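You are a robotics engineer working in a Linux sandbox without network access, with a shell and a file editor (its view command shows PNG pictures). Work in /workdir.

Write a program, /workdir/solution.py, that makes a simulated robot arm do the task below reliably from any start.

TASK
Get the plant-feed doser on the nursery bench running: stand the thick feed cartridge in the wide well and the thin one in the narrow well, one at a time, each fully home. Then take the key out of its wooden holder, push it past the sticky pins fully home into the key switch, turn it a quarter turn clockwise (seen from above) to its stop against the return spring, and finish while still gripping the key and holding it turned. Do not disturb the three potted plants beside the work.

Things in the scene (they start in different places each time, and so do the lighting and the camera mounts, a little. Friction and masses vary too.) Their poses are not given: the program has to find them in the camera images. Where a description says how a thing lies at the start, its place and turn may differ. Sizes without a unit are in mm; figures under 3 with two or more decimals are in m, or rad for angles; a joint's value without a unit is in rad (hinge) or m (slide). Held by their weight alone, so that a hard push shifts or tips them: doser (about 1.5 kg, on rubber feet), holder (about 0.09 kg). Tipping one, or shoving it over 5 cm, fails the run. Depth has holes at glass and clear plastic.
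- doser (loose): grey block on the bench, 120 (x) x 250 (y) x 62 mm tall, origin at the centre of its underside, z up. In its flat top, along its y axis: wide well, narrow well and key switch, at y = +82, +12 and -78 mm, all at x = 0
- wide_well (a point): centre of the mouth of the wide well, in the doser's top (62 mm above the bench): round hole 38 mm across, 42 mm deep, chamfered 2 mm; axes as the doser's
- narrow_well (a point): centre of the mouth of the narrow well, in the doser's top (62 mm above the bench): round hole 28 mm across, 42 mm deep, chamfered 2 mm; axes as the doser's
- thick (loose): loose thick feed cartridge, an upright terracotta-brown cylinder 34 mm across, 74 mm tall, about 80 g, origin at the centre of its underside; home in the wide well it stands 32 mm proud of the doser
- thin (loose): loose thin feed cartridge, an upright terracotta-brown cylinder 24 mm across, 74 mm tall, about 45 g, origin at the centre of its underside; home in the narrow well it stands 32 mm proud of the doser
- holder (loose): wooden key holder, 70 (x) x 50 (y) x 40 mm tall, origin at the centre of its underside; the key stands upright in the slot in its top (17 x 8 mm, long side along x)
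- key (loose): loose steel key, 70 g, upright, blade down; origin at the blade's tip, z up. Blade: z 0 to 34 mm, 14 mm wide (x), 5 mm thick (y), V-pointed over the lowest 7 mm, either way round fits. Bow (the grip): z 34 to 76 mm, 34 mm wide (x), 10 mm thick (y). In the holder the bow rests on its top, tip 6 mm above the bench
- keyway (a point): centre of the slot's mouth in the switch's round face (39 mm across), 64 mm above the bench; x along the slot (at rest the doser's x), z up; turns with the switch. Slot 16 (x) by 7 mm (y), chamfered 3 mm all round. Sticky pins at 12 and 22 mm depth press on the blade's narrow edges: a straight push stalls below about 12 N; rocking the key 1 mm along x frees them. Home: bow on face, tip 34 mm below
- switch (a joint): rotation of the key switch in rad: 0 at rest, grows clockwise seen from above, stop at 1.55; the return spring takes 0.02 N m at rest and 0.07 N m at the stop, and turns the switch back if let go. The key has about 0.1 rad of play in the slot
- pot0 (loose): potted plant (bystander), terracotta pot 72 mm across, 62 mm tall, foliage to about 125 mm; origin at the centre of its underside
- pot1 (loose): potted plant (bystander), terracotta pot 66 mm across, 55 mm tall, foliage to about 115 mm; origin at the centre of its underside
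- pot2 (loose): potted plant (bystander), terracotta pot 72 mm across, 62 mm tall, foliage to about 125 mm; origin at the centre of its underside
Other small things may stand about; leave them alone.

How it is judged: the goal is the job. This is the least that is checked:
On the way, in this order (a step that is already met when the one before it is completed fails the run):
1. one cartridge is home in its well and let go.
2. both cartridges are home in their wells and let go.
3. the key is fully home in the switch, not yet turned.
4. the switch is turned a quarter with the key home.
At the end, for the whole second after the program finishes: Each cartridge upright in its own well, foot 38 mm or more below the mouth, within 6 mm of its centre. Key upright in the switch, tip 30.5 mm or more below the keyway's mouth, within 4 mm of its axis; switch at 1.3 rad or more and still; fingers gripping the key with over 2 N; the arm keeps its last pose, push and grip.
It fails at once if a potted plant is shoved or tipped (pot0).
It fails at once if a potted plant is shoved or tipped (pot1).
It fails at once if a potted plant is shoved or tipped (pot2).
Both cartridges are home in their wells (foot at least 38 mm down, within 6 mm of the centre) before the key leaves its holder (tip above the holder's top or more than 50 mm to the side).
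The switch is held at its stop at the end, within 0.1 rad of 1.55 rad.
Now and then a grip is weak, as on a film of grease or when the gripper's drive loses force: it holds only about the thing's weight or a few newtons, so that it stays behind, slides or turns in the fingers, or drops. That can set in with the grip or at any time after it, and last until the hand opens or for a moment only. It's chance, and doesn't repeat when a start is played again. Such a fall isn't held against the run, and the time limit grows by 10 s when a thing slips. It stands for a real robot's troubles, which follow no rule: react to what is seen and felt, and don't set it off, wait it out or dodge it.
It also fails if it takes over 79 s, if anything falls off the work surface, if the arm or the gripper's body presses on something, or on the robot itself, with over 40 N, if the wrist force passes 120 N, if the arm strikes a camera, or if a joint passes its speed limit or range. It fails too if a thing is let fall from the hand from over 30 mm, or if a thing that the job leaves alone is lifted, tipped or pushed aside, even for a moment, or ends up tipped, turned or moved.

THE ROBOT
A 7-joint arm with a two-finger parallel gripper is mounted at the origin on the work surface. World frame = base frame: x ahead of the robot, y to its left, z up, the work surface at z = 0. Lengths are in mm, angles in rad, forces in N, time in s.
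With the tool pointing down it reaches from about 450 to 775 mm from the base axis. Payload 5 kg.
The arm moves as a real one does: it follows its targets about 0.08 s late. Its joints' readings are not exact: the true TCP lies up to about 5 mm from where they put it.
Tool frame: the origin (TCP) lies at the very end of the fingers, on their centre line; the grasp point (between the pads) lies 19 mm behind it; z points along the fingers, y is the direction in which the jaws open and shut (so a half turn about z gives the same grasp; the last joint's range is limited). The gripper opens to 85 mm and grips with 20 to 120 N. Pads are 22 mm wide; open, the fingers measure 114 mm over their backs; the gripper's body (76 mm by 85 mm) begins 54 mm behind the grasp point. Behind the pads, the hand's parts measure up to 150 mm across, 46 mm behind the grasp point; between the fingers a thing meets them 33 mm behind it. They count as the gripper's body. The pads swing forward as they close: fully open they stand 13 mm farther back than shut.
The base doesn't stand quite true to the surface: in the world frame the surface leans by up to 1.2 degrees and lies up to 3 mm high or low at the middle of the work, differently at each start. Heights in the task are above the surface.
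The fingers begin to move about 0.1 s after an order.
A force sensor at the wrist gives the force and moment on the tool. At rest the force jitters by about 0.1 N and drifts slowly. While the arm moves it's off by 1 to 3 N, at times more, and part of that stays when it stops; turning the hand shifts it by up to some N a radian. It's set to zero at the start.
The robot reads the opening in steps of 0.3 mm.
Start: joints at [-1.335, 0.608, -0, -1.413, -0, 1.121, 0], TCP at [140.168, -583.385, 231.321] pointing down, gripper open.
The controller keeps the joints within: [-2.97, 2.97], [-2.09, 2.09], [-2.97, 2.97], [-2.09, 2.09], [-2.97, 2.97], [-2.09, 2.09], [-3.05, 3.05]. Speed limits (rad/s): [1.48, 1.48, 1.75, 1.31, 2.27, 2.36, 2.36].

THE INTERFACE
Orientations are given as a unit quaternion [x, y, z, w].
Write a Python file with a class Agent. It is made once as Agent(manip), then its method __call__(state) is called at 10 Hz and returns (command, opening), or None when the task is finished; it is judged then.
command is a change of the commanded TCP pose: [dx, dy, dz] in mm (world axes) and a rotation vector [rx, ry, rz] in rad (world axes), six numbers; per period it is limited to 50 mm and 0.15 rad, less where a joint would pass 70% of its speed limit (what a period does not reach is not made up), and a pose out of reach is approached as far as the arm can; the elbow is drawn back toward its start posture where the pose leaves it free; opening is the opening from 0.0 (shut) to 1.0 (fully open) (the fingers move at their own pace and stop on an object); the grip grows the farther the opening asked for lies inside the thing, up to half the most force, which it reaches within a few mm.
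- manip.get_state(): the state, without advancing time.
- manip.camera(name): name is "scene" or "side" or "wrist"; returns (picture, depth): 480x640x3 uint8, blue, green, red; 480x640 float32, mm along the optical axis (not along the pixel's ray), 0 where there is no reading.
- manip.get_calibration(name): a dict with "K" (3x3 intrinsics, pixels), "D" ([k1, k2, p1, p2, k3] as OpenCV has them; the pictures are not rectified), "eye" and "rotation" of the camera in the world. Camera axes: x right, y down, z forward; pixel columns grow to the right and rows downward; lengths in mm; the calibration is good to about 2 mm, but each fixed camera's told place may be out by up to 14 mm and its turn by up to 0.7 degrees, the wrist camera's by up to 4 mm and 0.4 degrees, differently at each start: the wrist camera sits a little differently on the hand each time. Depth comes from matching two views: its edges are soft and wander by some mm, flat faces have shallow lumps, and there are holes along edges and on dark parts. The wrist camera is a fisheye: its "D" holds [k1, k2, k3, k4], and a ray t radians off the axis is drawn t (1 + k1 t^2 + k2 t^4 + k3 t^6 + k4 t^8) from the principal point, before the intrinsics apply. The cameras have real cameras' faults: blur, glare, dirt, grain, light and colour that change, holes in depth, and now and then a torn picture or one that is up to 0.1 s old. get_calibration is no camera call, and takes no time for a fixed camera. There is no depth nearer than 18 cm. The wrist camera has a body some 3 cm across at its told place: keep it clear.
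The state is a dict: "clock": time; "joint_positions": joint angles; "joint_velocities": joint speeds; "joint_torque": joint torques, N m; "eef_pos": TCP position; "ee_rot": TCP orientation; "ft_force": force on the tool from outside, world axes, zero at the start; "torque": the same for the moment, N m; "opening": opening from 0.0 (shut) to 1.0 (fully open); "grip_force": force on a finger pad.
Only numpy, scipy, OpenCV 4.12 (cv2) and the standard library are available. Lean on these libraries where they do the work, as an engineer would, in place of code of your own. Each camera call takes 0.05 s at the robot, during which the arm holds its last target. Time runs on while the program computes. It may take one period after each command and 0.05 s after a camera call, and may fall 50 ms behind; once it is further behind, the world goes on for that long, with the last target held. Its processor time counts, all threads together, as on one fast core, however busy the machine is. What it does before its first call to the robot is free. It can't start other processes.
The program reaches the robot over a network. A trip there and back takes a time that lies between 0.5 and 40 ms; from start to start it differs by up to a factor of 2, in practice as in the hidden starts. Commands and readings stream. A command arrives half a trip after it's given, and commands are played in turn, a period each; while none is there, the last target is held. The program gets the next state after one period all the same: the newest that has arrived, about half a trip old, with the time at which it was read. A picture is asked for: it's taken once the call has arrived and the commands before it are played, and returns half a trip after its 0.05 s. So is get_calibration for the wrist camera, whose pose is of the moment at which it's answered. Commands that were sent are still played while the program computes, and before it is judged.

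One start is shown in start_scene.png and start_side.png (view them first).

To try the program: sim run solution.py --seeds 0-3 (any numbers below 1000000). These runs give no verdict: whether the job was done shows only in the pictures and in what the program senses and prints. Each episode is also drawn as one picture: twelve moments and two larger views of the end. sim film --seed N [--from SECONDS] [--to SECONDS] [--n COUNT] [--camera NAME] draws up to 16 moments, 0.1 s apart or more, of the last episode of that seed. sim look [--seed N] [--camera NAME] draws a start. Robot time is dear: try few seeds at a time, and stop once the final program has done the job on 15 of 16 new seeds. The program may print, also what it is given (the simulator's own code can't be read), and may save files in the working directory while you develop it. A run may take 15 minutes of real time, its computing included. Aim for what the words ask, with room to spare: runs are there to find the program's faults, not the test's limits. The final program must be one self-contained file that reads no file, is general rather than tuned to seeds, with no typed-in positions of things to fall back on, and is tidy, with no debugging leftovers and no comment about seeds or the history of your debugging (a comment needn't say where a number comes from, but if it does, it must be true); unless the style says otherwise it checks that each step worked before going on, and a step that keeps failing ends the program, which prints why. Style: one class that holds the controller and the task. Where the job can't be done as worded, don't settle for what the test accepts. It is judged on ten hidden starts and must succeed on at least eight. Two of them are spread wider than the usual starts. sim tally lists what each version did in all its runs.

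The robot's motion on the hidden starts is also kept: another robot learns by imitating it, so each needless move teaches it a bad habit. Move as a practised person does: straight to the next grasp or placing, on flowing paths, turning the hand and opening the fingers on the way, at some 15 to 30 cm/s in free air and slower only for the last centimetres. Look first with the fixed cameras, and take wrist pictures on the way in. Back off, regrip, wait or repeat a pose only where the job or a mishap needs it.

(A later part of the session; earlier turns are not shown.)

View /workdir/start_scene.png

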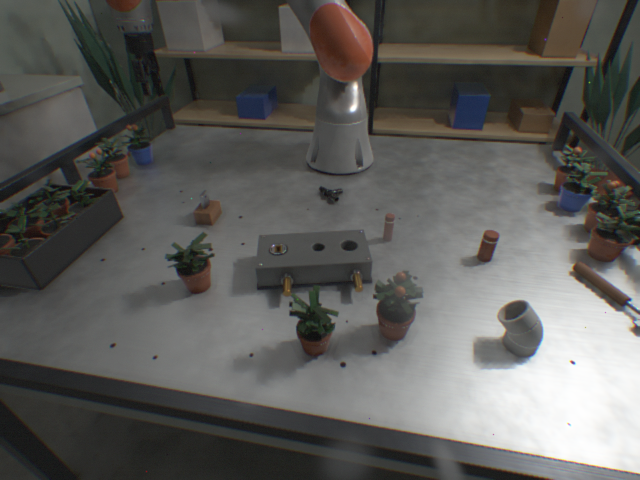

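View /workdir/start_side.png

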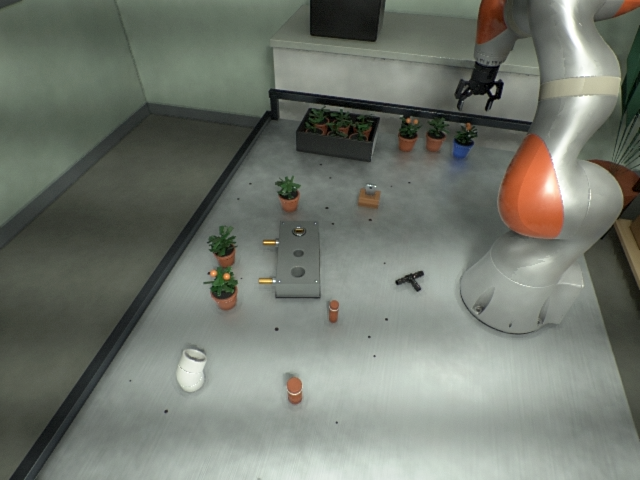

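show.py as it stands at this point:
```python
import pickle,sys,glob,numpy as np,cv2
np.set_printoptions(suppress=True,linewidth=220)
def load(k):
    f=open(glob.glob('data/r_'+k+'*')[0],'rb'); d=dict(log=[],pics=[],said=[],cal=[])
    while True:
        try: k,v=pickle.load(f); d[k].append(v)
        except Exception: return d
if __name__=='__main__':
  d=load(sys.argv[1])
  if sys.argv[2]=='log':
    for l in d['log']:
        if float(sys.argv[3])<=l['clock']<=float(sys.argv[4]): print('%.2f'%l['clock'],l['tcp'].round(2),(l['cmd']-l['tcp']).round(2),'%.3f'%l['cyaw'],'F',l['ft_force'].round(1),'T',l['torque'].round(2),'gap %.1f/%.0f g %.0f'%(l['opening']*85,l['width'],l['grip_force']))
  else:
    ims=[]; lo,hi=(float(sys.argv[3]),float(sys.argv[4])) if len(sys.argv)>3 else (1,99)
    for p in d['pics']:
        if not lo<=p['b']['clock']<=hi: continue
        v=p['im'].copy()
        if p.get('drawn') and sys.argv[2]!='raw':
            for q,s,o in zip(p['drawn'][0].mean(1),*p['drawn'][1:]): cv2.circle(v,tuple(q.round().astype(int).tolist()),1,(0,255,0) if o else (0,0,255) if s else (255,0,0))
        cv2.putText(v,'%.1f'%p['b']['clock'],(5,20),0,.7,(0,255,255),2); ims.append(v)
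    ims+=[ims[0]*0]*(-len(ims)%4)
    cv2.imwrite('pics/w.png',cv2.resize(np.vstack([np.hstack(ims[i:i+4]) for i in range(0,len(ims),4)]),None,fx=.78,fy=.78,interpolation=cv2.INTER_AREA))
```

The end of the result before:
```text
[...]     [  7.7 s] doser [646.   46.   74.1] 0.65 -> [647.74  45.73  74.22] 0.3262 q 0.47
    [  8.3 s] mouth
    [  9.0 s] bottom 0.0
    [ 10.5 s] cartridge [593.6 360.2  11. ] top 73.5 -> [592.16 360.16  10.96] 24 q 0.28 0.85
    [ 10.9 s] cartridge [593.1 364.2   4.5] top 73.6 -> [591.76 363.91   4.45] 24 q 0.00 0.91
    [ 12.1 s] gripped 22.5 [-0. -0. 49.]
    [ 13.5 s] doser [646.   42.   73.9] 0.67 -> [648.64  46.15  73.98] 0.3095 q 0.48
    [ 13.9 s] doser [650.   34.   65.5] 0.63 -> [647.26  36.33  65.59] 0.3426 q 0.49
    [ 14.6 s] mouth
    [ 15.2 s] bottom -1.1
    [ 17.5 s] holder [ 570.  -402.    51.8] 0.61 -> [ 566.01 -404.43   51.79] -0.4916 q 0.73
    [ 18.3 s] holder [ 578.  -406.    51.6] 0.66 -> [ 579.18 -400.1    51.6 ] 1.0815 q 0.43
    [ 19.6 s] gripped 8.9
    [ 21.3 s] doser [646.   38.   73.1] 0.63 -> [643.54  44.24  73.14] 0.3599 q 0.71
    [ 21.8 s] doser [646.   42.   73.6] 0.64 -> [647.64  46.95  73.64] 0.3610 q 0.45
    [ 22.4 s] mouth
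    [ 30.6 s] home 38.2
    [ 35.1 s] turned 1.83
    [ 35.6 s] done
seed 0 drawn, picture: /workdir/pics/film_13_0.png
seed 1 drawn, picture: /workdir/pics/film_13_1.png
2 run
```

```bash
cd /workdir; python3 show.py 1231.96 pics; python3 show.py 1231.96 log 5 9.8;  python3 show.py 1231.96 log 18 36
```

View /workdir/pics/w.png

```text
5.00 [525.57 329.63 131.02] [  1.05  13.26 -32.27] 0.360 F [-0.2  4.3  1.1] T [ 0.1  -0.03  0.06] gap 54.0/54 g 0
5.17 [526.27 340.09 111.45] [  0.36   2.97 -25.13] 0.360 F [0.5 3.  2.7] T [ 0.01 -0.04  0.07] gap 54.0/54 g 0
5.27 [526.61 342.64  97.73] [  0.02   0.42 -20.61] 0.360 F [ 0.5  4.1 -1.1] T [ 0.06 -0.03  0.06] gap 54.0/54 g 0
5.37 [526.54 343.05  85.6 ] [  0.09   0.02 -15.29] 0.360 F [ 0.2  3.3 -0.7] T [ 0.03 -0.02  0.07] gap 54.0/54 g 0
5.47 [526.55 343.04  76.56] [  0.08   0.03 -11.29] 0.360 F [ 0.1  3.4 -0.5] T [ 0.02 -0.03  0.06] gap 54.0/54 g 0
5.57 [526.56 343.05  69.9 ] [ 0.07  0.02 -8.35] 0.360 F [ 1.   3.7 -0. ] T [ 0.02 -0.03  0.05] gap 54.0/54 g 0
5.67 [526.59 343.05  64.97] [ 0.04  0.02 -4.42] 0.360 F [ 0.3  3.2 -0.3] T [ 0.03 -0.04  0.07] gap 54.0/54 g 0
5.77 [526.55 343.03  61.68] [ 0.09  0.04 -1.13] 0.360 F [ 0.2  3.5 -0.6] T [ 0.03 -0.03  0.06] gap 54.0/0 g 0
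5.87 [526.58 343.04  60.63] [ 0.05  0.03 -0.08] 0.360 F [ 0.5  3.4 -0.1] T [ 0.02 -0.02  0.05] gap 54.0/0 g 0
5.97 [526.61 343.06  60.54] [0.02 0.01 0.01] 0.360 F [ 0.2  3.5 -0. ] T [ 0.02 -0.03  0.06] gap 43.4/0 g 0
6.07 [526.76 343.16  60.78] [-0.13 -0.09 -0.23] 0.360 F [-0.9  2.6  7.2] T [-0.2   0.15  0.06] gap 32.1/0 g 59
6.17 [526.75 343.15  60.79] [-0.12 -0.08  6.76] 0.360 F [-0.3  3.   6.5] T [-0.14  0.1   0.07] gap 32.1/0 g 59
6.27 [526.52 342.98  62.06] [ 0.12  0.07 19.49] 0.360 F [ 0.   3.4 -2.4] T [ 0.02 -0.03  0.06] gap 32.1/0 g 59
6.37 [526.43 342.91  69.7 ] [ 0.88 -1.54 32.75] 0.360 F [-0.1  3.5 -3.1] T [ 0.02 -0.02  0.07] gap 32.1/0 g 59
6.47 [526.62 342.57  84.44] [ 3.73 -8.75 44.72] 0.360 F [ 0.1  3.7 -2.9] T [ 0.05 -0.01  0.05] gap 32.1/0 g 59
6.57 [527.78 339.95 105.91] [  8.07 -19.85  46.93] 0.360 F [-0.8  5.1 -2.2] T [0.1  0.01 0.05] gap 32.1/0 g 60
6.67 [531.3  331.84 131.46] [ 12.13 -30.58  40.55] 0.360 F [-0.6  4.3  0. ] T [0.12 0.   0.05] gap 32.1/0 g 60
6.77 [537.11 317.7  154.55] [ 15.29 -38.8   31.64] 0.360 F [-0.3  4.3  0.2] T [ 0.1  -0.    0.06] gap 32.1/0 g 60
6.87 [544.83 298.6  173.14] [ 17.38 -44.13  22.47] 0.360 F [ 0.7  4.8 -0.1] T [ 0.07 -0.02  0.07] gap 32.1/0 g 60
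6.97 [553.87 276.13 186.81] [ 18.6  -47.2   13.78] 0.360 F [-0.8  4.5  0.6] T [ 0.07 -0.02  0.05] gap 32.1/0 g 60
7.07 [563.71 251.63 195.77] [ 19.18 -48.65   5.46] 0.360 F [ 0.6  3.4 -0.1] T [ 0.04 -0.02  0.06] gap 32.1/0 g 60
7.17 [573.94 226.11 200.26] [ 19.26 -48.8   -3.06] 0.360 F [-0.1  4.5 -0.3] T [ 0.04 -0.03  0.06] gap 32.1/0 g 60
7.27 [584.36 200.26 200.35] [ 20.12 -46.05 -12.34] 0.360 F [ 0.4  2.6 -0.3] T [ 0.02 -0.04  0.06] gap 32.1/0 g 60
7.43 [595.73 172.73 195.32] [ 16.36 -33.72 -19.34] 0.360 F [-1.4  7.8  1.1] T [0.3  0.09 0.05] gap 32.1/0 g 60
7.53 [605.19 153.36 186.38] [ 10.85 -22.94 -22.8 ] 0.360 F [ 0.8  1.7 -0.5] T [-0.06 -0.07  0.06] gap 32.1/0 g 60
7.63 [612.26 138.61 174.54] [  5.36 -12.12 -21.85] 0.360 F [ 0.6  1.8 -0.9] T [-0.07 -0.08  0.06] gap 32.1/0 g 60
7.73 [616.   130.3  162.49] [  3.77  -5.93 -18.15] 0.360 F [ 0.5  2.  -0.6] T [-0.05 -0.05  0.06] gap 32.1/0 g 60
7.90 [618.06 126.01 150.92] [  3.07  -2.44 -12.97] 0.360 F [-0.   3.8  0.6] T [ 0.05 -0.03  0.06] gap 32.1/0 g 60
8.00 [619.83 124.42 143.78] [  1.63  -1.02 -10.59] 0.360 F [ 0.2  3.4 -0.9] T [ 0.   -0.04  0.06] gap 32.1/0 g 60
8.10 [620.99 123.59 137.52] [ 0.48 -0.19 -7.87] 0.360 F [ 0.2  3.4 -1. ] T [ 0.02 -0.04  0.06] gap 32.1/0 g 60
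8.20 [621.35 123.39 132.85] [ 0.11  0.02 -3.63] 0.360 F [ 0.5  3.9 -1.4] T [ 0.03 -0.03  0.07] gap 32.1/0 g 60
8.30 [621.35 123.38 129.84] [ 0.12  0.02 -1.63] 0.360 F [ 0.   3.6 -1.3] T [ 0.03 -0.03  0.06] gap 32.1/0 g 60
8.40 [621.41 123.38 129.  ] [ 0.05  0.02 -1.78] 0.360 F [ 0.5  3.4 -0.7] T [ 0.02 -0.04  0.05] gap 32.1/0 g 60
8.50 [621.43 123.4  128.07] [ 0.03  0.01 -1.85] 0.360 F [ 0.4  3.4 -0.9] T [ 0.01 -0.02  0.04] gap 32.1/0 g 60
8.60 [621.43 123.4  127.06] [ 0.03  0.01 -1.84] 0.360 F [ 0.1  3.7 -1. ] T [ 0.03 -0.02  0.05] gap 32.1/0 g 60
8.70 [621.43 123.4  126.07] [ 0.03  0.01 -1.86] 0.360 F [ 0.2  3.4 -1. ] T [ 0.03 -0.03  0.05] gap 32.1/0 g 60
8.80 [621.43 123.4  125.06] [ 0.03  0.   -1.85] 0.360 F [ 0.2  3.4 -1.1] T [ 0.02 -0.02  0.07] gap 32.1/0 g 60
8.90 [621.42 123.39 124.06] [ 0.04  0.01 -1.85] 0.360 F [ 0.2  3.4 -0.9] T [ 0.02 -0.03  0.06] gap 32.1/0 g 60
9.00 [621.45 123.4  123.19] [ 0.01  0.   -0.97] 0.360 F [-2.3  2.9 11.9] T [-0.1   0.53  0.07] gap 32.1/0 g 61
9.10 [621.64 123.45 122.99] [-0.18 -0.05 -0.78] 0.360 F [-4.9  2.5 22.7] T [-0.16  1.16  0.08] gap 32.1/0 g 62
9.20 [621.68 123.47 123.  ] [-0.22 -0.06 -0.79] 0.360 F [-4.9  2.5 22.5] T [-0.18  1.2   0.08] gap 32.1/0 g 62
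9.30 [621.68 123.47 123.01] [-0.22 -0.07 -0.79] 0.360 F [-4.9  2.5 22.6] T [-0.16  1.19  0.08] gap 32.1/0 g 62
9.40 [621.68 123.47 123.  ] [-0.21 -0.07 -0.78] 0.360 F [-4.9  2.5 22.5] T [-0.14  1.19  0.07] gap 32.1/48 g 62
9.50 [621.69 123.47 123.02] [-0.23 -0.06 -0.8 ] 0.360 F [-4.9  2.6 22.5] T [-0.15  1.19  0.08] gap 32.1/48 g 62
9.60 [621.53 123.42 122.38] [-0.07 -0.01  7.84] 0.360 F [0.2 3.5 0. ] T [ 0.02 -0.03  0.05] gap 42.8/48 g 0
9.70 [621.29 123.37 123.87] [ 0.13  0.44 21.32] 0.360 F [ 0.4  3.4 -1.3] T [ 0.02 -0.02  0.06] gap 48.1/48 g 0
9.80 [621.26 123.45 132.5 ] [-1.7  16.17 26.84] 0.358 F [ 0.2  2.9 -0.6] T [ 0.02 -0.02  0.07] gap 48.1/54 g 0
18.04 [ 574.25 -369.73  137.66] [ -3.93 -15.82  -7.9 ] -0.366 F [ 1.1  2.9 -0. ] T [ 0.   -0.03  0.05] gap 30.2/30 g 0
18.14 [ 572.22 -378.08  133.81] [ -3.88 -15.77 -10.17] -0.428 F [1.3 2.3 0.1] T [ 0.01 -0.03  0.04] gap 30.2/30 g 0
18.24 [ 570.16 -386.5   128.96] [ -3.21 -14.03 -13.63] -0.461 F [1.4 2.4 1. ] T [ 0.01 -0.03  0.05] gap 30.2/30 g 0
18.34 [ 568.32 -394.5   122.54] [ -2.    -8.99 -14.72] -0.477 F [1.4 1.8 0.6] T [-0.01 -0.03  0.02] gap 30.2/30 g 0
18.51 [ 566.85 -401.14  113.77] [-0.71 -3.   -9.77] -0.484 F [1.  2.2 1.4] T [ 0.03 -0.05  0.03] gap 30.2/30 g 0
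18.61 [ 566.31 -403.34  107.74] [ -0.3   -1.08 -14.59] -0.491 F [ 0.9  1.6 -0.6] T [-0.02 -0.02  0.04] gap 30.2/30 g 0
18.71 [ 566.22 -404.26  102.14] [ -0.22  -0.18 -19.9 ] -0.492 F [1.2 0.8 1.4] T [ 0.   -0.03  0.03] gap 30.2/30 g 0
18.81 [ 566.09 -404.47   91.97] [ -0.08   0.04 -17.81] -0.492 F [1.  1.6 0.2] T [ 0.01 -0.03  0.03] gap 30.2/30 g 0
18.91 [ 565.96 -404.42   81.61] [  0.04  -0.01 -13.43] -0.492 F [ 1.1  1.3 -0.6] T [ 0.01 -0.02  0.03] gap 30.2/30 g 0
19.01 [ 565.95 -404.4    73.68] [ 0.05 -0.03 -9.91] -0.492 F [ 0.8  1.7 -0.4] T [ 0.02 -0.03  0.03] gap 30.2/30 g 0
19.11 [ 565.96 -404.41   67.82] [ 0.05 -0.02 -7.03] -0.492 F [ 0.8  1.5 -0.6] T [ 0.02 -0.03  0.04] gap 30.2/30 g 0
19.21 [ 565.95 -404.41   63.54] [ 0.05 -0.02 -2.75] -0.492 F [ 0.9  1.5 -0.2] T [ 0.02 -0.04  0.03] gap 30.2/0 g 0
19.31 [ 565.93 -404.38   61.05] [ 0.08 -0.05 -0.26] -0.492 F [ 1.2  1.5 -0.6] T [ 0.01 -0.02  0.04] gap 30.2/0 g 0
19.41 [ 565.98 -404.41   60.77] [ 0.02 -0.02  0.02] -0.492 F [ 1.2  1.7 -0.1] T [ 0.01 -0.03  0.03] gap 19.2/0 g 0
19.51 [ 566.07 -404.49   60.9 ] [-0.06  0.06 -0.11] -0.492 F [1.2 1.6 1.6] T [-0.03 -0.08  0.03] gap 8.9/0 g 61
19.61 [ 566.05 -404.49   60.88] [-0.05  0.05  6.91] -0.492 F [1.1 1.5 1.8] T [-0.03 -0.03  0.03] gap 8.9/0 g 61
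19.71 [ 565.87 -404.32   62.2 ] [ 0.14 -0.11 19.59] -0.492 F [ 0.6  1.4 -2.3] T [ 0.03 -0.02  0.03] gap 8.9/0 g 60
19.81 [ 565.8  -404.28   69.89] [ 0.23 -0.07 32.9 ] -0.491 F [ 1.5  1.1 -2.5] T [ 0.03 -0.02  0.04] gap 8.9/0 g 60
19.91 [ 565.85 -404.28   84.65] [ 2.49  7.83 44.19] -0.473 F [ 1.   1.9 -2.5] T [ 0.01 -0.02  0.04] gap 8.9/0 g 60
20.01 [ 566.39 -402.7   106.05] [ 7.05 23.65 42.06] -0.434 F [-0.  -0.3 -2.1] T [-0.09  0.01  0.03] gap 8.9/0 g 60
20.11 [ 569.19 -393.81  130.27] [10.43 35.9  31.45] -0.386 F [-0.2 -0.2  0.1] T [-0.12  0.    0.04] gap 8.9/0 g 60
20.21 [ 574.43 -376.55  149.14] [11.82 41.3  22.48] -0.334 F [0.5 1.8 0.7] T [-0.05 -0.02  0.03] gap 8.9/0 g 60
20.31 [ 580.62 -355.37  162.52] [12.46 43.5  16.43] -0.281 F [ 0.8  1.3 -0.5] T [-0.   -0.02  0.03] gap 8.9/0 g 60
20.41 [ 587.24 -332.67  172.24] [12.79 44.57 12.1 ] -0.227 F [ 0.5  2.  -0.8] T [-0.01 -0.03  0.05] gap 8.9/0 g 60
20.51 [ 594.07 -309.23  179.38] [12.99 45.13  8.79] -0.173 F [ 1.6  2.4 -0.2] T [ 0.01 -0.02  0.05] gap 8.9/0 g 60
20.61 [ 601.01 -285.45  184.62] [13.11 45.48  6.03] -0.118 F [ 0.4  0.9 -0.9] T [ 0.01 -0.02  0.04] gap 8.9/0 g 60
20.71 [ 608.04 -261.43  188.32] [13.17 45.67  3.57] -0.063 F [ 1.5  2.3 -0.4] T [ 0.   -0.02  0.05] gap 8.9/0 g 60
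20.81 [ 615.1  -237.31  190.67] [13.19 45.78  1.26] -0.008 F [ 0.2  2.1 -0.8] T [ 0.01 -0.04  0.05] gap 8.9/0 g 60
20.91 [ 622.17 -213.11  191.78] [13.21 45.79 -1.04] 0.047 F [-0.1  1.5 -1. ] T [ 0.02 -0.04  0.04] gap 8.9/0 g 60
21.01 [ 629.25 -188.89  191.67] [13.18 45.69 -3.45] 0.102 F [ 1.1  3.5 -0.1] T [ 0.01 -0.03  0.04] gap 8.9/0 g 60
21.11 [ 636.33 -164.7   190.32] [13.11 45.47 -6.18] 0.156 F [ 0.9  3.3 -0.5] T [ 0.   -0.04  0.04] gap 8.9/0 g 60
21.21 [ 643.39 -140.61  187.61] [12.98 45.04 -9.49] 0.210 F [-0.   3.2 -1.1] T [ 0.03 -0.03  0.03] gap 8.9/0 g 60
21.31 [ 650.4  -116.68  183.29] [ 11.47  48.28 -10.22] 0.271 F [ 0.4  3.  -0.8] T [ 0.02 -0.03  0.04] gap 8.9/0 g 60
21.48 [657.56 -90.15 177.03] [  8.58  40.54 -11.97] 0.313 F [ 0.  -2.  -0.3] T [-0.3   0.02  0.07] gap 8.9/0 g 60
21.57 [662.43 -67.2  171.89] [  6.54  29.36 -16.05] 0.339 F [-0.1  4.3 -0.1] T [ 0.13 -0.05  0.05] gap 8.9/0 g 60
21.68 [666.42 -48.88 163.91] [  3.93  17.81 -16.94] 0.355 F [ 0.9  5.1 -0.4] T [ 0.12 -0.03  0.05] gap 8.9/0 g 60
21.77 [668.99 -37.44 154.85] [  1.97   8.5  -16.29] 0.359 F [ 1.   4.3 -0.8] T [ 0.09 -0.06  0.06] gap 8.9/0 g 60
21.95 [670.51 -30.56 145.17] [  0.5    1.8  -13.12] 0.360 F [0.6 3.1 0.6] T [-0.01 -0.04  0.06] gap 8.9/0 g 60
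22.05 [670.91 -29.09 137.99] [  0.1    0.33 -10.75] 0.360 F [ 0.7  3.5 -1. ] T [ 0.03 -0.03  0.07] gap 8.9/0 g 60
22.15 [670.93 -28.76 131.62] [ 0.08 -0.   -7.95] 0.360 F [ 0.4  3.6 -1.3] T [ 0.02 -0.03  0.06] gap 8.9/0 g 60
22.25 [670.94 -28.76 126.9 ] [ 0.08 -0.   -3.76] 0.360 F [ 0.8  3.5 -0.9] T [ 0.03 -0.03  0.05] gap 8.9/0 g 60
22.35 [670.9  -28.75 123.84] [ 0.11 -0.01 -1.4 ] 0.360 F [ 0.2  3.3 -1.2] T [ 0.04 -0.02  0.05] gap 8.9/0 g 60
22.45 [670.95 -28.76 122.98] [ 0.06  0.   -1.24] 0.360 F [ 0.4  3.4 -0.8] T [ 0.02 -0.03  0.05] gap 8.9/0 g 60
22.55 [670.98 -28.76 122.32] [ 0.03  0.   -1.28] 0.360 F [ 0.3  3.4 -0.7] T [ 0.03 -0.04  0.05] gap 8.9/0 g 60
22.65 [670.98 -28.76 121.62] [ 0.03  0.   -1.28] 0.360 F [ 0.2  3.3 -0.7] T [ 0.02 -0.02  0.06] gap 8.9/0 g 60
22.75 [670.98 -28.76 120.92] [ 0.03  0.   -1.28] 0.360 F [ 0.4  3.4 -0.7] T [ 0.01 -0.02  0.07] gap 8.9/0 g 60
22.85 [670.98 -28.76 120.22] [ 0.03  0.   -1.28] 0.360 F [ 0.5  3.4 -0.8] T [ 0.01 -0.04  0.06] gap 8.9/0 g 60
22.95 [670.99 -28.76 119.53] [ 0.03 -0.   -1.29] 0.360 F [ 0.5  3.6 -0.5] T [ 0.01 -0.05  0.06] gap 8.9/0 g 60
23.05 [670.98 -28.76 118.83] [ 0.03  0.   -1.28] 0.360 F [ 0.3  3.7 -0.9] T [ 0.03 -0.04  0.05] gap 8.9/0 g 60
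23.15 [670.98 -28.76 118.13] [ 0.03  0.   -1.29] 0.360 F [ 0.2  3.4 -0.7] T [ 0.02 -0.03  0.05] gap 8.9/0 g 60
23.25 [670.99 -28.76 117.43] [ 0.02  0.   -1.29] 0.360 F [ 0.3  3.4 -0.7] T [ 0.01 -0.05  0.05] gap 8.9/0 g 60
23.35 [670.98 -28.75 116.72] [ 0.03 -0.01 -1.28] 0.360 F [ 0.2  3.4 -0.6] T [ 0.03 -0.03  0.06] gap 8.9/0 g 60
23.45 [670.98 -28.76 116.03] [ 0.03  0.   -1.28] 0.360 F [ 0.3  3.6 -0.7] T [ 0.02 -0.03  0.05] gap 8.9/0 g 60
23.55 [670.98 -28.75 115.33] [ 0.03 -0.01 -1.29] 0.360 F [ 0.4  3.5 -0.6] T [ 0.02 -0.02  0.04] gap 8.9/0 g 60
23.65 [670.97 -28.75 114.61] [ 0.04 -0.01 -1.27] 0.360 F [ 0.1  3.4 -0.7] T [ 0.03 -0.03  0.05] gap 8.9/0 g 60
23.75 [670.98 -28.76 113.91] [ 0.04  0.01 -1.27] 0.360 F [ 0.4  3.5 -0.8] T [ 0.01 -0.04  0.05] gap 8.9/0 g 60
23.85 [670.98 -28.76 113.22] [ 0.03  0.01 -1.28] 0.360 F [ 0.4  3.3 -0.7] T [ 0.02 -0.04  0.07] gap 8.9/0 g 60
23.95 [670.99 -28.76 112.52] [ 0.03 -0.   -1.28] 0.360 F [ 0.4  3.7 -0.7] T [ 0.03 -0.02  0.05] gap 8.9/0 g 60
24.05 [670.98 -28.77 111.83] [ 0.04  0.01 -1.29] 0.360 F [ 0.3  3.5 -0.8] T [ 0.02 -0.03  0.06] gap 8.9/0 g 60
24.15 [670.98 -28.76 111.12] [ 0.03  0.   -1.28] 0.360 F [ 0.3  3.4 -0.8] T [ 0.02 -0.03  0.07] gap 8.9/0 g 60
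24.25 [670.99 -28.75 110.43] [ 0.03 -0.01 -1.29] 0.360 F [ 0.4  3.4 -0.5] T [ 0.02 -0.02  0.04] gap 8.9/0 g 60
24.35 [670.99 -28.76 109.73] [ 0.02  0.   -1.29] 0.360 F [ 0.3  3.2 -0.6] T [ 0.03 -0.03  0.06] gap 8.9/0 g 60
24.45 [670.99 -28.76 109.02] [ 0.03  0.   -1.28] 0.360 F [ 0.3  3.4 -0.6] T [ 0.02 -0.05  0.06] gap 8.9/0 g 60
24.55 [670.98 -28.76 108.32] [ 0.04  0.   -1.28] 0.360 F [ 0.5  3.5 -0.9] T [ 0.02 -0.04  0.05] gap 8.9/0 g 60
24.65 [670.98 -28.76 107.62] [ 0.03 -0.   -1.28] 0.360 F [ 0.3  3.7 -0.9] T [ 0.02 -0.03  0.06] gap 8.9/0 g 60
24.75 [670.98 -28.76 106.93] [ 0.03  0.   -1.28] 0.360 F [ 0.5  3.6 -1. ] T [ 0.01 -0.03  0.06] gap 8.9/0 g 60
24.85 [670.98 -28.76 106.23] [ 0.03  0.   -1.29] 0.360 F [ 0.6  3.3 -0.6] T [ 0.01 -0.03  0.06] gap 8.9/0 g 60
24.95 [670.98 -28.76 105.52] [ 0.03  0.   -1.28] 0.360 F [ 0.4  3.5 -0.8] T [ 0.02 -0.02  0.06] gap 8.9/0 g 60
25.05 [670.98 -28.76 104.82] [ 0.03 -0.   -1.28] 0.360 F [ 0.3  3.4 -0.7] T [ 0.03 -0.02  0.06] gap 8.9/0 g 60
25.15 [670.98 -28.76 104.12] [ 0.04  0.   -1.28] 0.360 F [ 0.2  3.3 -0.2] T [-0.01  0.04  0.05] gap 8.9/0 g 60
25.25 [670.91 -28.8  103.45] [ 0.11  0.04 -1.31] 0.360 F [-1.4  2.8  1.6] T [-0.14  0.43  0.07] gap 8.9/0 g 60
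25.35 [670.79 -28.87 102.76] [ 0.23  0.11 -0.92] 0.360 F [-3.1  2.   2.6] T [-0.28  0.86  0.07] gap 8.9/0 g 61
25.45 [670.65 -28.91 102.1 ] [ 0.37  0.15 -0.56] 0.360 F [-4.2  1.6  2.5] T [-0.4   1.14  0.07] gap 8.9/0 g 61
25.55 [670.57 -28.94 101.72] [ 0.44  0.18 -0.48] 0.360 F [-4.7  1.5  2. ] T [-0.45  1.29  0.06] gap 8.9/0 g 61
25.65 [670.53 -28.96 101.4 ] [ 0.49  0.2  -0.46] 0.360 F [-5.1  1.5  2.6] T [-0.47  1.36  0.08] gap 8.9/0 g 61
25.75 [670.52 -28.96 101.1 ] [ 0.49  0.2  -0.46] 0.360 F [-5.1  1.6  2.1] T [-0.46  1.39  0.06] gap 8.9/0 g 61
25.85 [670.52 -28.96 100.8 ] [ 0.49  0.2  -0.46] 0.360 F [-4.8  1.7  1.9] T [-0.48  1.37  0.06] gap 8.9/0 g 61
25.95 [670.52 -28.96 100.48] [ 0.5   0.2  -0.84] 0.360 F [-4.9  1.7  1.6] T [-0.47  1.35  0.08] gap 8.9/0 g 61
26.05 [670.51 -28.96 100.08] [ 0.5   0.2  -1.14] 0.360 F [-4.6  1.5  1.4] T [-0.46  1.34  0.06] gap 8.9/0 g 61
26.15 [670.5  -28.96  99.4 ] [ 0.51  0.2  -1.16] 0.360 F [-4.9  1.5  0.9] T [-0.48  1.3   0.07] gap 8.9/0 g 61
26.25 [670.5  -28.94  98.7 ] [ 0.51  0.18 -1.16] 0.360 F [-4.6  1.5  0.3] T [-0.45  1.28  0.06] gap 8.9/0 g 61
26.35 [670.5  -28.96  97.99] [ 0.52  0.2  -1.15] 0.360 F [-4.7  1.4  0.7] T [-0.45  1.28  0.07] gap 8.9/0 g 61
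26.45 [670.49 -28.95  97.29] [ 0.52  0.19 -1.15] 0.360 F [-5.   1.5  0.7] T [-0.46  1.29  0.06] gap 8.9/0 g 61
26.55 [670.53 -28.94  96.6 ] [ 0.48  0.19 -1.16] 0.360 F [-4.5  1.5  0.4] T [-0.42  1.18  0.06] gap 8.9/0 g 61
26.65 [670.53 -28.94  95.89] [ 0.48  0.18 -1.15] 0.360 F [-4.5  1.6  0.7] T [-0.41  1.18  0.06] gap 8.9/0 g 61
26.75 [670.54 -28.94  95.2 ] [ 0.48  0.18 -1.16] 0.360 F [-4.6  1.5  1.1] T [-0.44  1.18  0.07] gap 8.9/0 g 61
26.85 [670.61 -28.93  94.6 ] [ 0.4   0.17 -0.86] 0.360 F [-4.3  1.9  4.4] T [-0.35  1.11  0.07] gap 8.9/0 g 61
26.95 [670.79 -28.89  94.11] [ 0.22  0.13 -0.67] 0.360 F [-2.8  2.3  4.7] T [-0.27  0.77  0.07] gap 8.9/0 g 61
27.05 [670.9  -28.86  93.84] [ 0.11  0.1  -0.7 ] 0.360 F [-2.5  2.6  6.5] T [-0.2   0.7   0.06] gap 8.9/0 g 61
27.15 [670.98 -28.85  93.59] [ 0.03  0.09 -0.75] 0.360 F [-1.5  2.6  5.6] T [-0.15  0.45  0.05] gap 8.9/0 g 61
27.25 [671.12 -28.79  93.31] [-0.11  0.03 -0.77] 0.360 F [0.1 3.3 2. ] T [0.   0.01 0.06] gap 9.6/0 g 18
27.35 [671.04 -28.78  92.85] [-0.02  0.02 -1.01] 0.360 F [0.3 3.2 0.7] T [-0.02 -0.03  0.05] gap 9.9/0 g 6
27.45 [671.05 -28.78  92.46] [-0.03  0.02 -1.32] 0.360 F [0.5 3.4 0.4] T [ 0.   -0.03  0.06] gap 9.9/0 g 6
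27.55 [671.03 -28.78  91.79] [-0.02  0.02 -1.34] 0.360 F [0.4 3.2 0.6] T [ 0.   -0.03  0.06] gap 9.9/0 g 6
27.65 [671.02 -28.76  91.08] [-0.01  0.   -1.34] 0.360 F [0.4 3.2 0.4] T [ 0.01 -0.04  0.06] gap 9.9/0 g 6
27.75 [671.03 -28.77  90.39] [-0.02  0.02 -1.35] 0.360 F [0.3 3.4 0.7] T [ 0.   -0.05  0.05] gap 9.9/0 g 6
27.85 [671.03 -28.77  89.7 ] [-0.02  0.02 -1.36] 0.360 F [0.3 3.5 0.6] T [ 0.02 -0.03  0.06] gap 9.9/0 g 6
27.95 [671.03 -28.76  88.99] [-0.02  0.   -1.35] 0.360 F [0.3 3.3 0.5] T [ 0.02 -0.02  0.05] gap 9.9/0 g 6
28.05 [671.03 -28.76  88.29] [-0.02 -0.   -1.35] 0.360 F [0.5 3.5 0.6] T [ 0.02 -0.03  0.05] gap 9.9/0 g 6
28.15 [671.03 -28.77  87.59] [-0.02  0.01 -0.95] 0.360 F [0.6 3.7 0.7] T [ 0.02 -0.02  0.06] gap 9.9/0 g 6
28.25 [671.03 -28.77  86.97] [-0.01  0.01 -0.63] 0.360 F [0.4 3.3 0.5] T [ 0.03 -0.04  0.06] gap 9.9/0 g 6
28.35 [671.03 -28.77  86.63] [-0.01  0.01 -0.59] 0.360 F [0.6 3.4 0.6] T [ 0.02 -0.03  0.06] gap 9.9/0 g 6
28.45 [671.03 -28.76  86.34] [-0.02 -0.   -0.6 ] 0.360 F [0.5 3.4 0.6] T [ 0.02 -0.03  0.06] gap 9.9/0 g 6
28.55 [671.03 -28.76  86.03] [-0.01  0.   -0.59] 0.360 F [0.4 3.2 0.6] T [ 0.03 -0.02  0.05] gap 9.9/0 g 6
28.65 [671.03 -28.76  85.73] [-0.01 -0.   -0.59] 0.360 F [0.3 3.3 0.7] T [ 0.02 -0.03  0.06] gap 9.9/0 g 6
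28.75 [671.02 -28.76  85.44] [-0.01  0.   -0.6 ] 0.360 F [0.5 3.4 0.7] T [ 0.03 -0.02  0.05] gap 9.9/0 g 6
28.85 [671.03 -28.76  85.13] [-0.01  0.   -0.59] 0.360 F [0.5 3.4 0.5] T [ 0.02 -0.03  0.07] gap 9.9/0 g 6
28.95 [671.02 -28.76  84.83] [-0.01  0.   -0.59] 0.360 F [0.4 3.5 0.6] T [ 0.02 -0.03  0.06] gap 9.9/0 g 6
29.05 [671.03 -28.77  84.53] [-0.01  0.01 -0.59] 0.360 F [0.6 3.5 0.4] T [ 0.03 -0.02  0.06] gap 9.9/0 g 6
29.15 [671.03 -28.76  84.23] [-0.01  0.   -0.59] 0.360 F [0.6 3.6 0.4] T [ 0.04 -0.01  0.05] gap 9.9/0 g 6
29.25 [671.03 -28.76  83.94] [-0.02 -0.   -0.6 ] 0.360 F [0.4 3.6 0.5] T [ 0.03 -0.01  0.06] gap 9.9/0 g 6
29.35 [671.02 -28.77  83.63] [-0.01  0.01 -0.59] 0.360 F [0.4 3.4 0.5] T [ 0.04 -0.02  0.06] gap 9.9/0 g 6
29.45 [671.03 -28.76  83.33] [-0.01 -0.   -0.59] 0.360 F [0.5 3.5 0.6] T [ 0.03 -0.02  0.06] gap 9.9/0 g 6
29.55 [671.02 -28.76  83.03] [-0.01 -0.   -0.59] 0.360 F [0.4 3.6 0.7] T [ 0.04 -0.03  0.05] gap 9.9/0 g 6
29.65 [671.03 -28.76  82.73] [-0.01 -0.   -0.59] 0.360 F [0.4 3.5 0.5] T [ 0.04 -0.03  0.06] gap 9.9/0 g 6
29.75 [671.03 -28.76  82.43] [-0.01 -0.   -0.59] 0.360 F [0.5 3.5 0.7] T [ 0.04 -0.02  0.06] gap 9.9/0 g 6
29.85 [671.05 -28.76  82.15] [-0.03 -0.   -0.6 ] 0.360 F [0.8 3.6 1.5] T [ 0.07 -0.11  0.07] gap 9.3/0 g 64
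29.95 [671.11 -28.76  81.94] [-0.1 -0.  -0.7] 0.360 F [0.5 3.6 3.7] T [ 0.05 -0.01  0.06] gap 9.3/0 g 65
30.05 [671.16 -28.77  81.7 ] [-0.15  0.01 -0.76] 0.360 F [0.5 3.5 4.9] T [ 0.05 -0.06  0.05] gap 9.3/0 g 65
30.15 [671.21 -28.76  81.47] [-0.2   0.01 -0.83] 0.360 F [0.4 3.5 6.8] T [ 0.05 -0.04  0.05] gap 9.3/0 g 65
30.25 [671.26 -28.76  81.21] [-0.25  0.   -0.87] 0.360 F [0.6 3.7 7.5] T [ 0.07 -0.08  0.06] gap 9.3/0 g 65
30.35 [671.28 -28.75  80.95] [-0.26 -0.01 -0.91] 0.360 F [0.7 3.6 7.6] T [ 0.08 -0.06  0.05] gap 9.3/0 g 65
30.45 [671.27 -28.76  80.63] [-0.26 -0.   -0.89] 0.360 F [0.8 3.8 6.2] T [ 0.09 -0.11  0.06] gap 9.3/0 g 65
30.55 [671.27 -28.74  80.31] [-0.25 -0.02 -0.87] 0.360 F [0.8 3.9 6.5] T [ 0.09 -0.11  0.04] gap 9.3/0 g 65
30.65 [671.25 -28.74  79.98] [-0.23 -0.02 -0.53] 0.280 F [1.1 4.  4.7] T [ 0.12 -0.21  0.06] gap 9.3/0 g 65
30.82 [671.23 -28.74  79.65] [-0.21 -0.02 -0.21] 0.200 F [1.4 3.5 3.2] T [ 0.18 -0.33  0.08] gap 9.3/0 g 65
30.92 [671.19 -28.72  79.59] [-0.18 -0.04 -0.15] 0.120 F [2.2 3.1 2.1] T [ 0.06 -0.34  0.07] gap 9.3/0 g 65
31.02 [671.22 -28.83  79.6 ] [-0.21  0.07 -0.16] 0.040 F [1.8 1.8 1.9] T [-0.19 -0.37  0.09] gap 9.3/0 g 65
31.12 [671.22 -28.9   79.59] [-0.21  0.14 -0.15] -0.040 F [2.3 1.5 1.9] T [-0.31 -0.38  0.09] gap 9.3/0 g 65
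31.22 [671.22 -28.94  79.59] [-0.21  0.18 -0.15] -0.120 F [2.  1.2 2.6] T [-0.35 -0.36  0.1 ] gap 9.3/0 g 65
31.32 [671.22 -28.91  79.6 ] [-0.2   0.15 -0.16] -0.200 F [2.1 1.1 2.5] T [-0.38 -0.38  0.1 ] gap 9.3/0 g 65
31.42 [671.23 -28.9   79.61] [-0.21  0.14 -0.17] -0.280 F [2.2 1.  3. ] T [-0.3  -0.37  0.09] gap 9.3/0 g 65
31.52 [671.22 -28.89  79.6 ] [-0.2   0.13 -0.16] -0.360 F [2.1 1.5 2.7] T [-0.23 -0.36  0.09] gap 9.3/0 g 65
31.62 [671.23 -28.85  79.61] [-0.21  0.09 -0.17] -0.440 F [2.3 1.5 2.2] T [-0.17 -0.36  0.11] gap 9.3/0 g 65
31.72 [671.23 -28.85  79.61] [-0.21  0.09 -0.17] -0.520 F [1.8 1.2 2.8] T [-0.12 -0.36  0.09] gap 9.3/0 g 65
31.82 [671.22 -28.82  79.6 ] [-0.21  0.06 -0.16] -0.600 F [1.8 1.4 3.1] T [-0.08 -0.35  0.09] gap 9.3/0 g 65
31.92 [671.22 -28.8   79.61] [-0.21  0.04 -0.17] -0.680 F [2.4 1.4 2.7] T [-0.03 -0.36  0.09] gap 9.3/0 g 65
32.02 [671.24 -28.77  79.61] [-0.22  0.01 -0.17] -0.760 F [2.  1.4 2.5] T [ 0.01 -0.36  0.08] gap 9.3/0 g 65
32.12 [671.24 -28.75  79.62] [-0.23 -0.01 -0.18] -0.840 F [2.3 1.4 2.3] T [ 0.05 -0.39  0.08] gap 9.3/0 g 65
32.22 [671.24 -28.74  79.62] [-0.23 -0.02 -0.18] -0.920 F [1.8 1.3 2.6] T [ 0.09 -0.39  0.08] gap 9.3/0 g 65
32.32 [671.25 -28.71  79.62] [-0.24 -0.05 -0.18] -1.000 F [2.  1.5 2.5] T [ 0.14 -0.41  0.08] gap 9.3/0 g 65
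32.42 [671.25 -28.69  79.62] [-0.24 -0.07 -0.18] -1.080 F [2.1 2.  2.5] T [ 0.16 -0.43  0.08] gap 9.3/0 g 65
32.52 [671.26 -28.69  79.62] [-0.25 -0.07 -0.18] -1.095 F [2.5 1.4 2.5] T [ 0.21 -0.44  0.08] gap 9.3/0 g 65
32.62 [671.27 -28.7   79.61] [-0.25 -0.06 -0.17] -1.110 F [2.  1.2 2.6] T [ 0.15 -0.44  0.06] gap 9.3/0 g 65
32.72 [671.29 -28.71  79.62] [-0.28 -0.05 -0.18] -1.125 F [2.5 1.  2.5] T [ 0.12 -0.55  0.07] gap 9.3/0 g 65
32.82 [671.29 -28.71  79.61] [-0.28 -0.05 -0.17] -1.140 F [2.7 1.2 2.2] T [ 0.15 -0.56  0.08] gap 9.3/0 g 65
32.92 [671.3  -28.71  79.62] [-0.29 -0.05 -0.18] -1.155 F [2.7 0.9 2.4] T [ 0.13 -0.58  0.07] gap 9.3/0 g 65
33.02 [671.3  -28.71  79.62] [-0.28 -0.05 -0.17] -1.170 F [2.4 0.9 2.4] T [ 0.12 -0.57  0.07] gap 9.3/0 g 65
33.12 [671.31 -28.71  79.62] [-0.3  -0.05 -0.18] -1.185 F [2.3 0.9 2. ] T [ 0.12 -0.6   0.07] gap 9.3/0 g 65
33.22 [671.3  -28.72  79.62] [-0.28 -0.04 -0.18] -1.200 F [2.4 0.7 2.3] T [ 0.08 -0.56  0.08] gap 9.3/0 g 65
33.32 [671.3  -28.72  79.62] [-0.28 -0.04 -0.18] -1.215 F [2.6 0.6 2.1] T [ 0.08 -0.56  0.08] gap 9.3/0 g 65
33.42 [671.3  -28.73  79.62] [-0.29 -0.03 -0.18] -1.230 F [2.4 0.7 1.9] T [ 0.08 -0.56  0.09] gap 9.3/0 g 65
33.52 [671.31 -28.72  79.62] [-0.3  -0.04 -0.18] -1.245 F [2.4 0.6 2. ] T [ 0.06 -0.59  0.08] gap 9.3/0 g 65
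33.62 [671.31 -28.73  79.62] [-0.29 -0.03 -0.18] -1.260 F [2.5 0.6 2. ] T [ 0.06 -0.6   0.07] gap 9.3/0 g 65
33.72 [671.31 -28.74  79.62] [-0.29 -0.02 -0.18] -1.275 F [2.7 0.6 2. ] T [ 0.05 -0.6   0.06] gap 9.3/0 g 65
33.82 [671.32 -28.74  79.62] [-0.3  -0.02 -0.18] -1.290 F [2.8 0.6 1.8] T [ 0.06 -0.6   0.07] gap 9.3/0 g 65
33.92 [671.31 -28.74  79.61] [-0.3  -0.02 -0.17] -1.305 F [2.4 0.4 2. ] T [ 0.06 -0.62  0.09] gap 9.3/0 g 65
34.02 [671.32 -28.74  79.62] [-0.3  -0.02 -0.18] -1.320 F [2.6 0.3 1.6] T [ 0.06 -0.62  0.09] gap 9.3/0 g 65
34.12 [671.31 -28.74  79.61] [-0.3  -0.02 -0.17] -1.335 F [2.5 0.5 1.7] T [ 0.04 -0.64  0.08] gap 9.3/0 g 65
34.22 [671.32 -28.74  79.62] [-0.31 -0.02 -0.18] -1.350 F [2.5 0.2 1.6] T [ 0.05 -0.65  0.07] gap 9.3/0 g 65
34.32 [671.33 -28.75  79.62] [-0.31 -0.01 -0.18] -1.365 F [2.6 0.1 1.8] T [ 0.06 -0.65  0.07] gap 9.3/0 g 65
34.42 [671.32 -28.75  79.61] [-0.31 -0.01 -0.17] -1.380 F [2.5 0.3 1.5] T [ 0.05 -0.65  0.08] gap 9.3/0 g 65
34.52 [671.32 -28.74  79.61] [-0.31 -0.02 -0.17] -1.395 F [2.9 0.3 1.9] T [ 0.05 -0.67  0.08] gap 9.3/0 g 65
34.62 [671.33 -28.74  79.62] [-0.32 -0.02 -0.18] -1.410 F [2.6 0.3 1.9] T [ 0.04 -0.66  0.09] gap 9.3/0 g 65
34.72 [671.34 -28.74  79.62] [-0.33 -0.02 -0.18] -1.425 F [2.7 0.1 1.5] T [ 0.04 -0.7   0.15] gap 9.3/0 g 65
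34.82 [671.32 -28.75  79.61] [-0.31 -0.01 -0.17] -1.440 F [2.6 0.1 1.5] T [ 0.03 -0.66  0.19] gap 9.3/0 g 65
34.92 [671.33 -28.74  79.62] [-0.32 -0.02 -0.18] -1.455 F [ 2.7 -0.   1.7] T [ 0.04 -0.69  0.25] gap 9.3/0 g 65
35.02 [671.33 -28.73  79.62] [-0.32 -0.03 -0.18] -1.470 F [ 2.5 -0.2  1.7] T [ 0.02 -0.66  0.29] gap 9.3/0 g 65
35.12 [671.34 -28.75  79.61] [-0.32 -0.01 -0.17] -1.470 F [ 2.5 -0.1  1.7] T [ 0.06 -0.66  0.34] gap 9.3/0 g 65
35.22 [671.34 -28.72  79.61] [-0.32 -0.04 -0.17] -1.470 F [ 2.4 -0.1  1.6] T [-0.   -0.68  0.39] gap 9.3/0 g 65
35.32 [671.34 -28.74  79.62] [-0.33 -0.02 -0.17] -1.470 F [ 2.6 -0.2  1.3] T [-0.03 -0.72  0.37] gap 9.3/0 g 65
35.42 [671.34 -28.76  79.61] [-0.32  0.   -0.16] -1.470 F [ 2.5 -0.1  1.5] T [-0.03 -0.72  0.39] gap 9.3/0 g 65
35.52 [671.34 -28.76  79.61] [-0.33 -0.   -0.17] -1.470 F [ 2.5 -0.3  1.4] T [-0.04 -0.72  0.38] gap 9.3/0 g 65
35.62 [671.34 -28.76  79.61] [-0.33  0.   -0.17] -1.470 F [ 2.7 -0.1  1.4] T [-0.06 -0.73  0.39] gap 9.3/0 g 65
```

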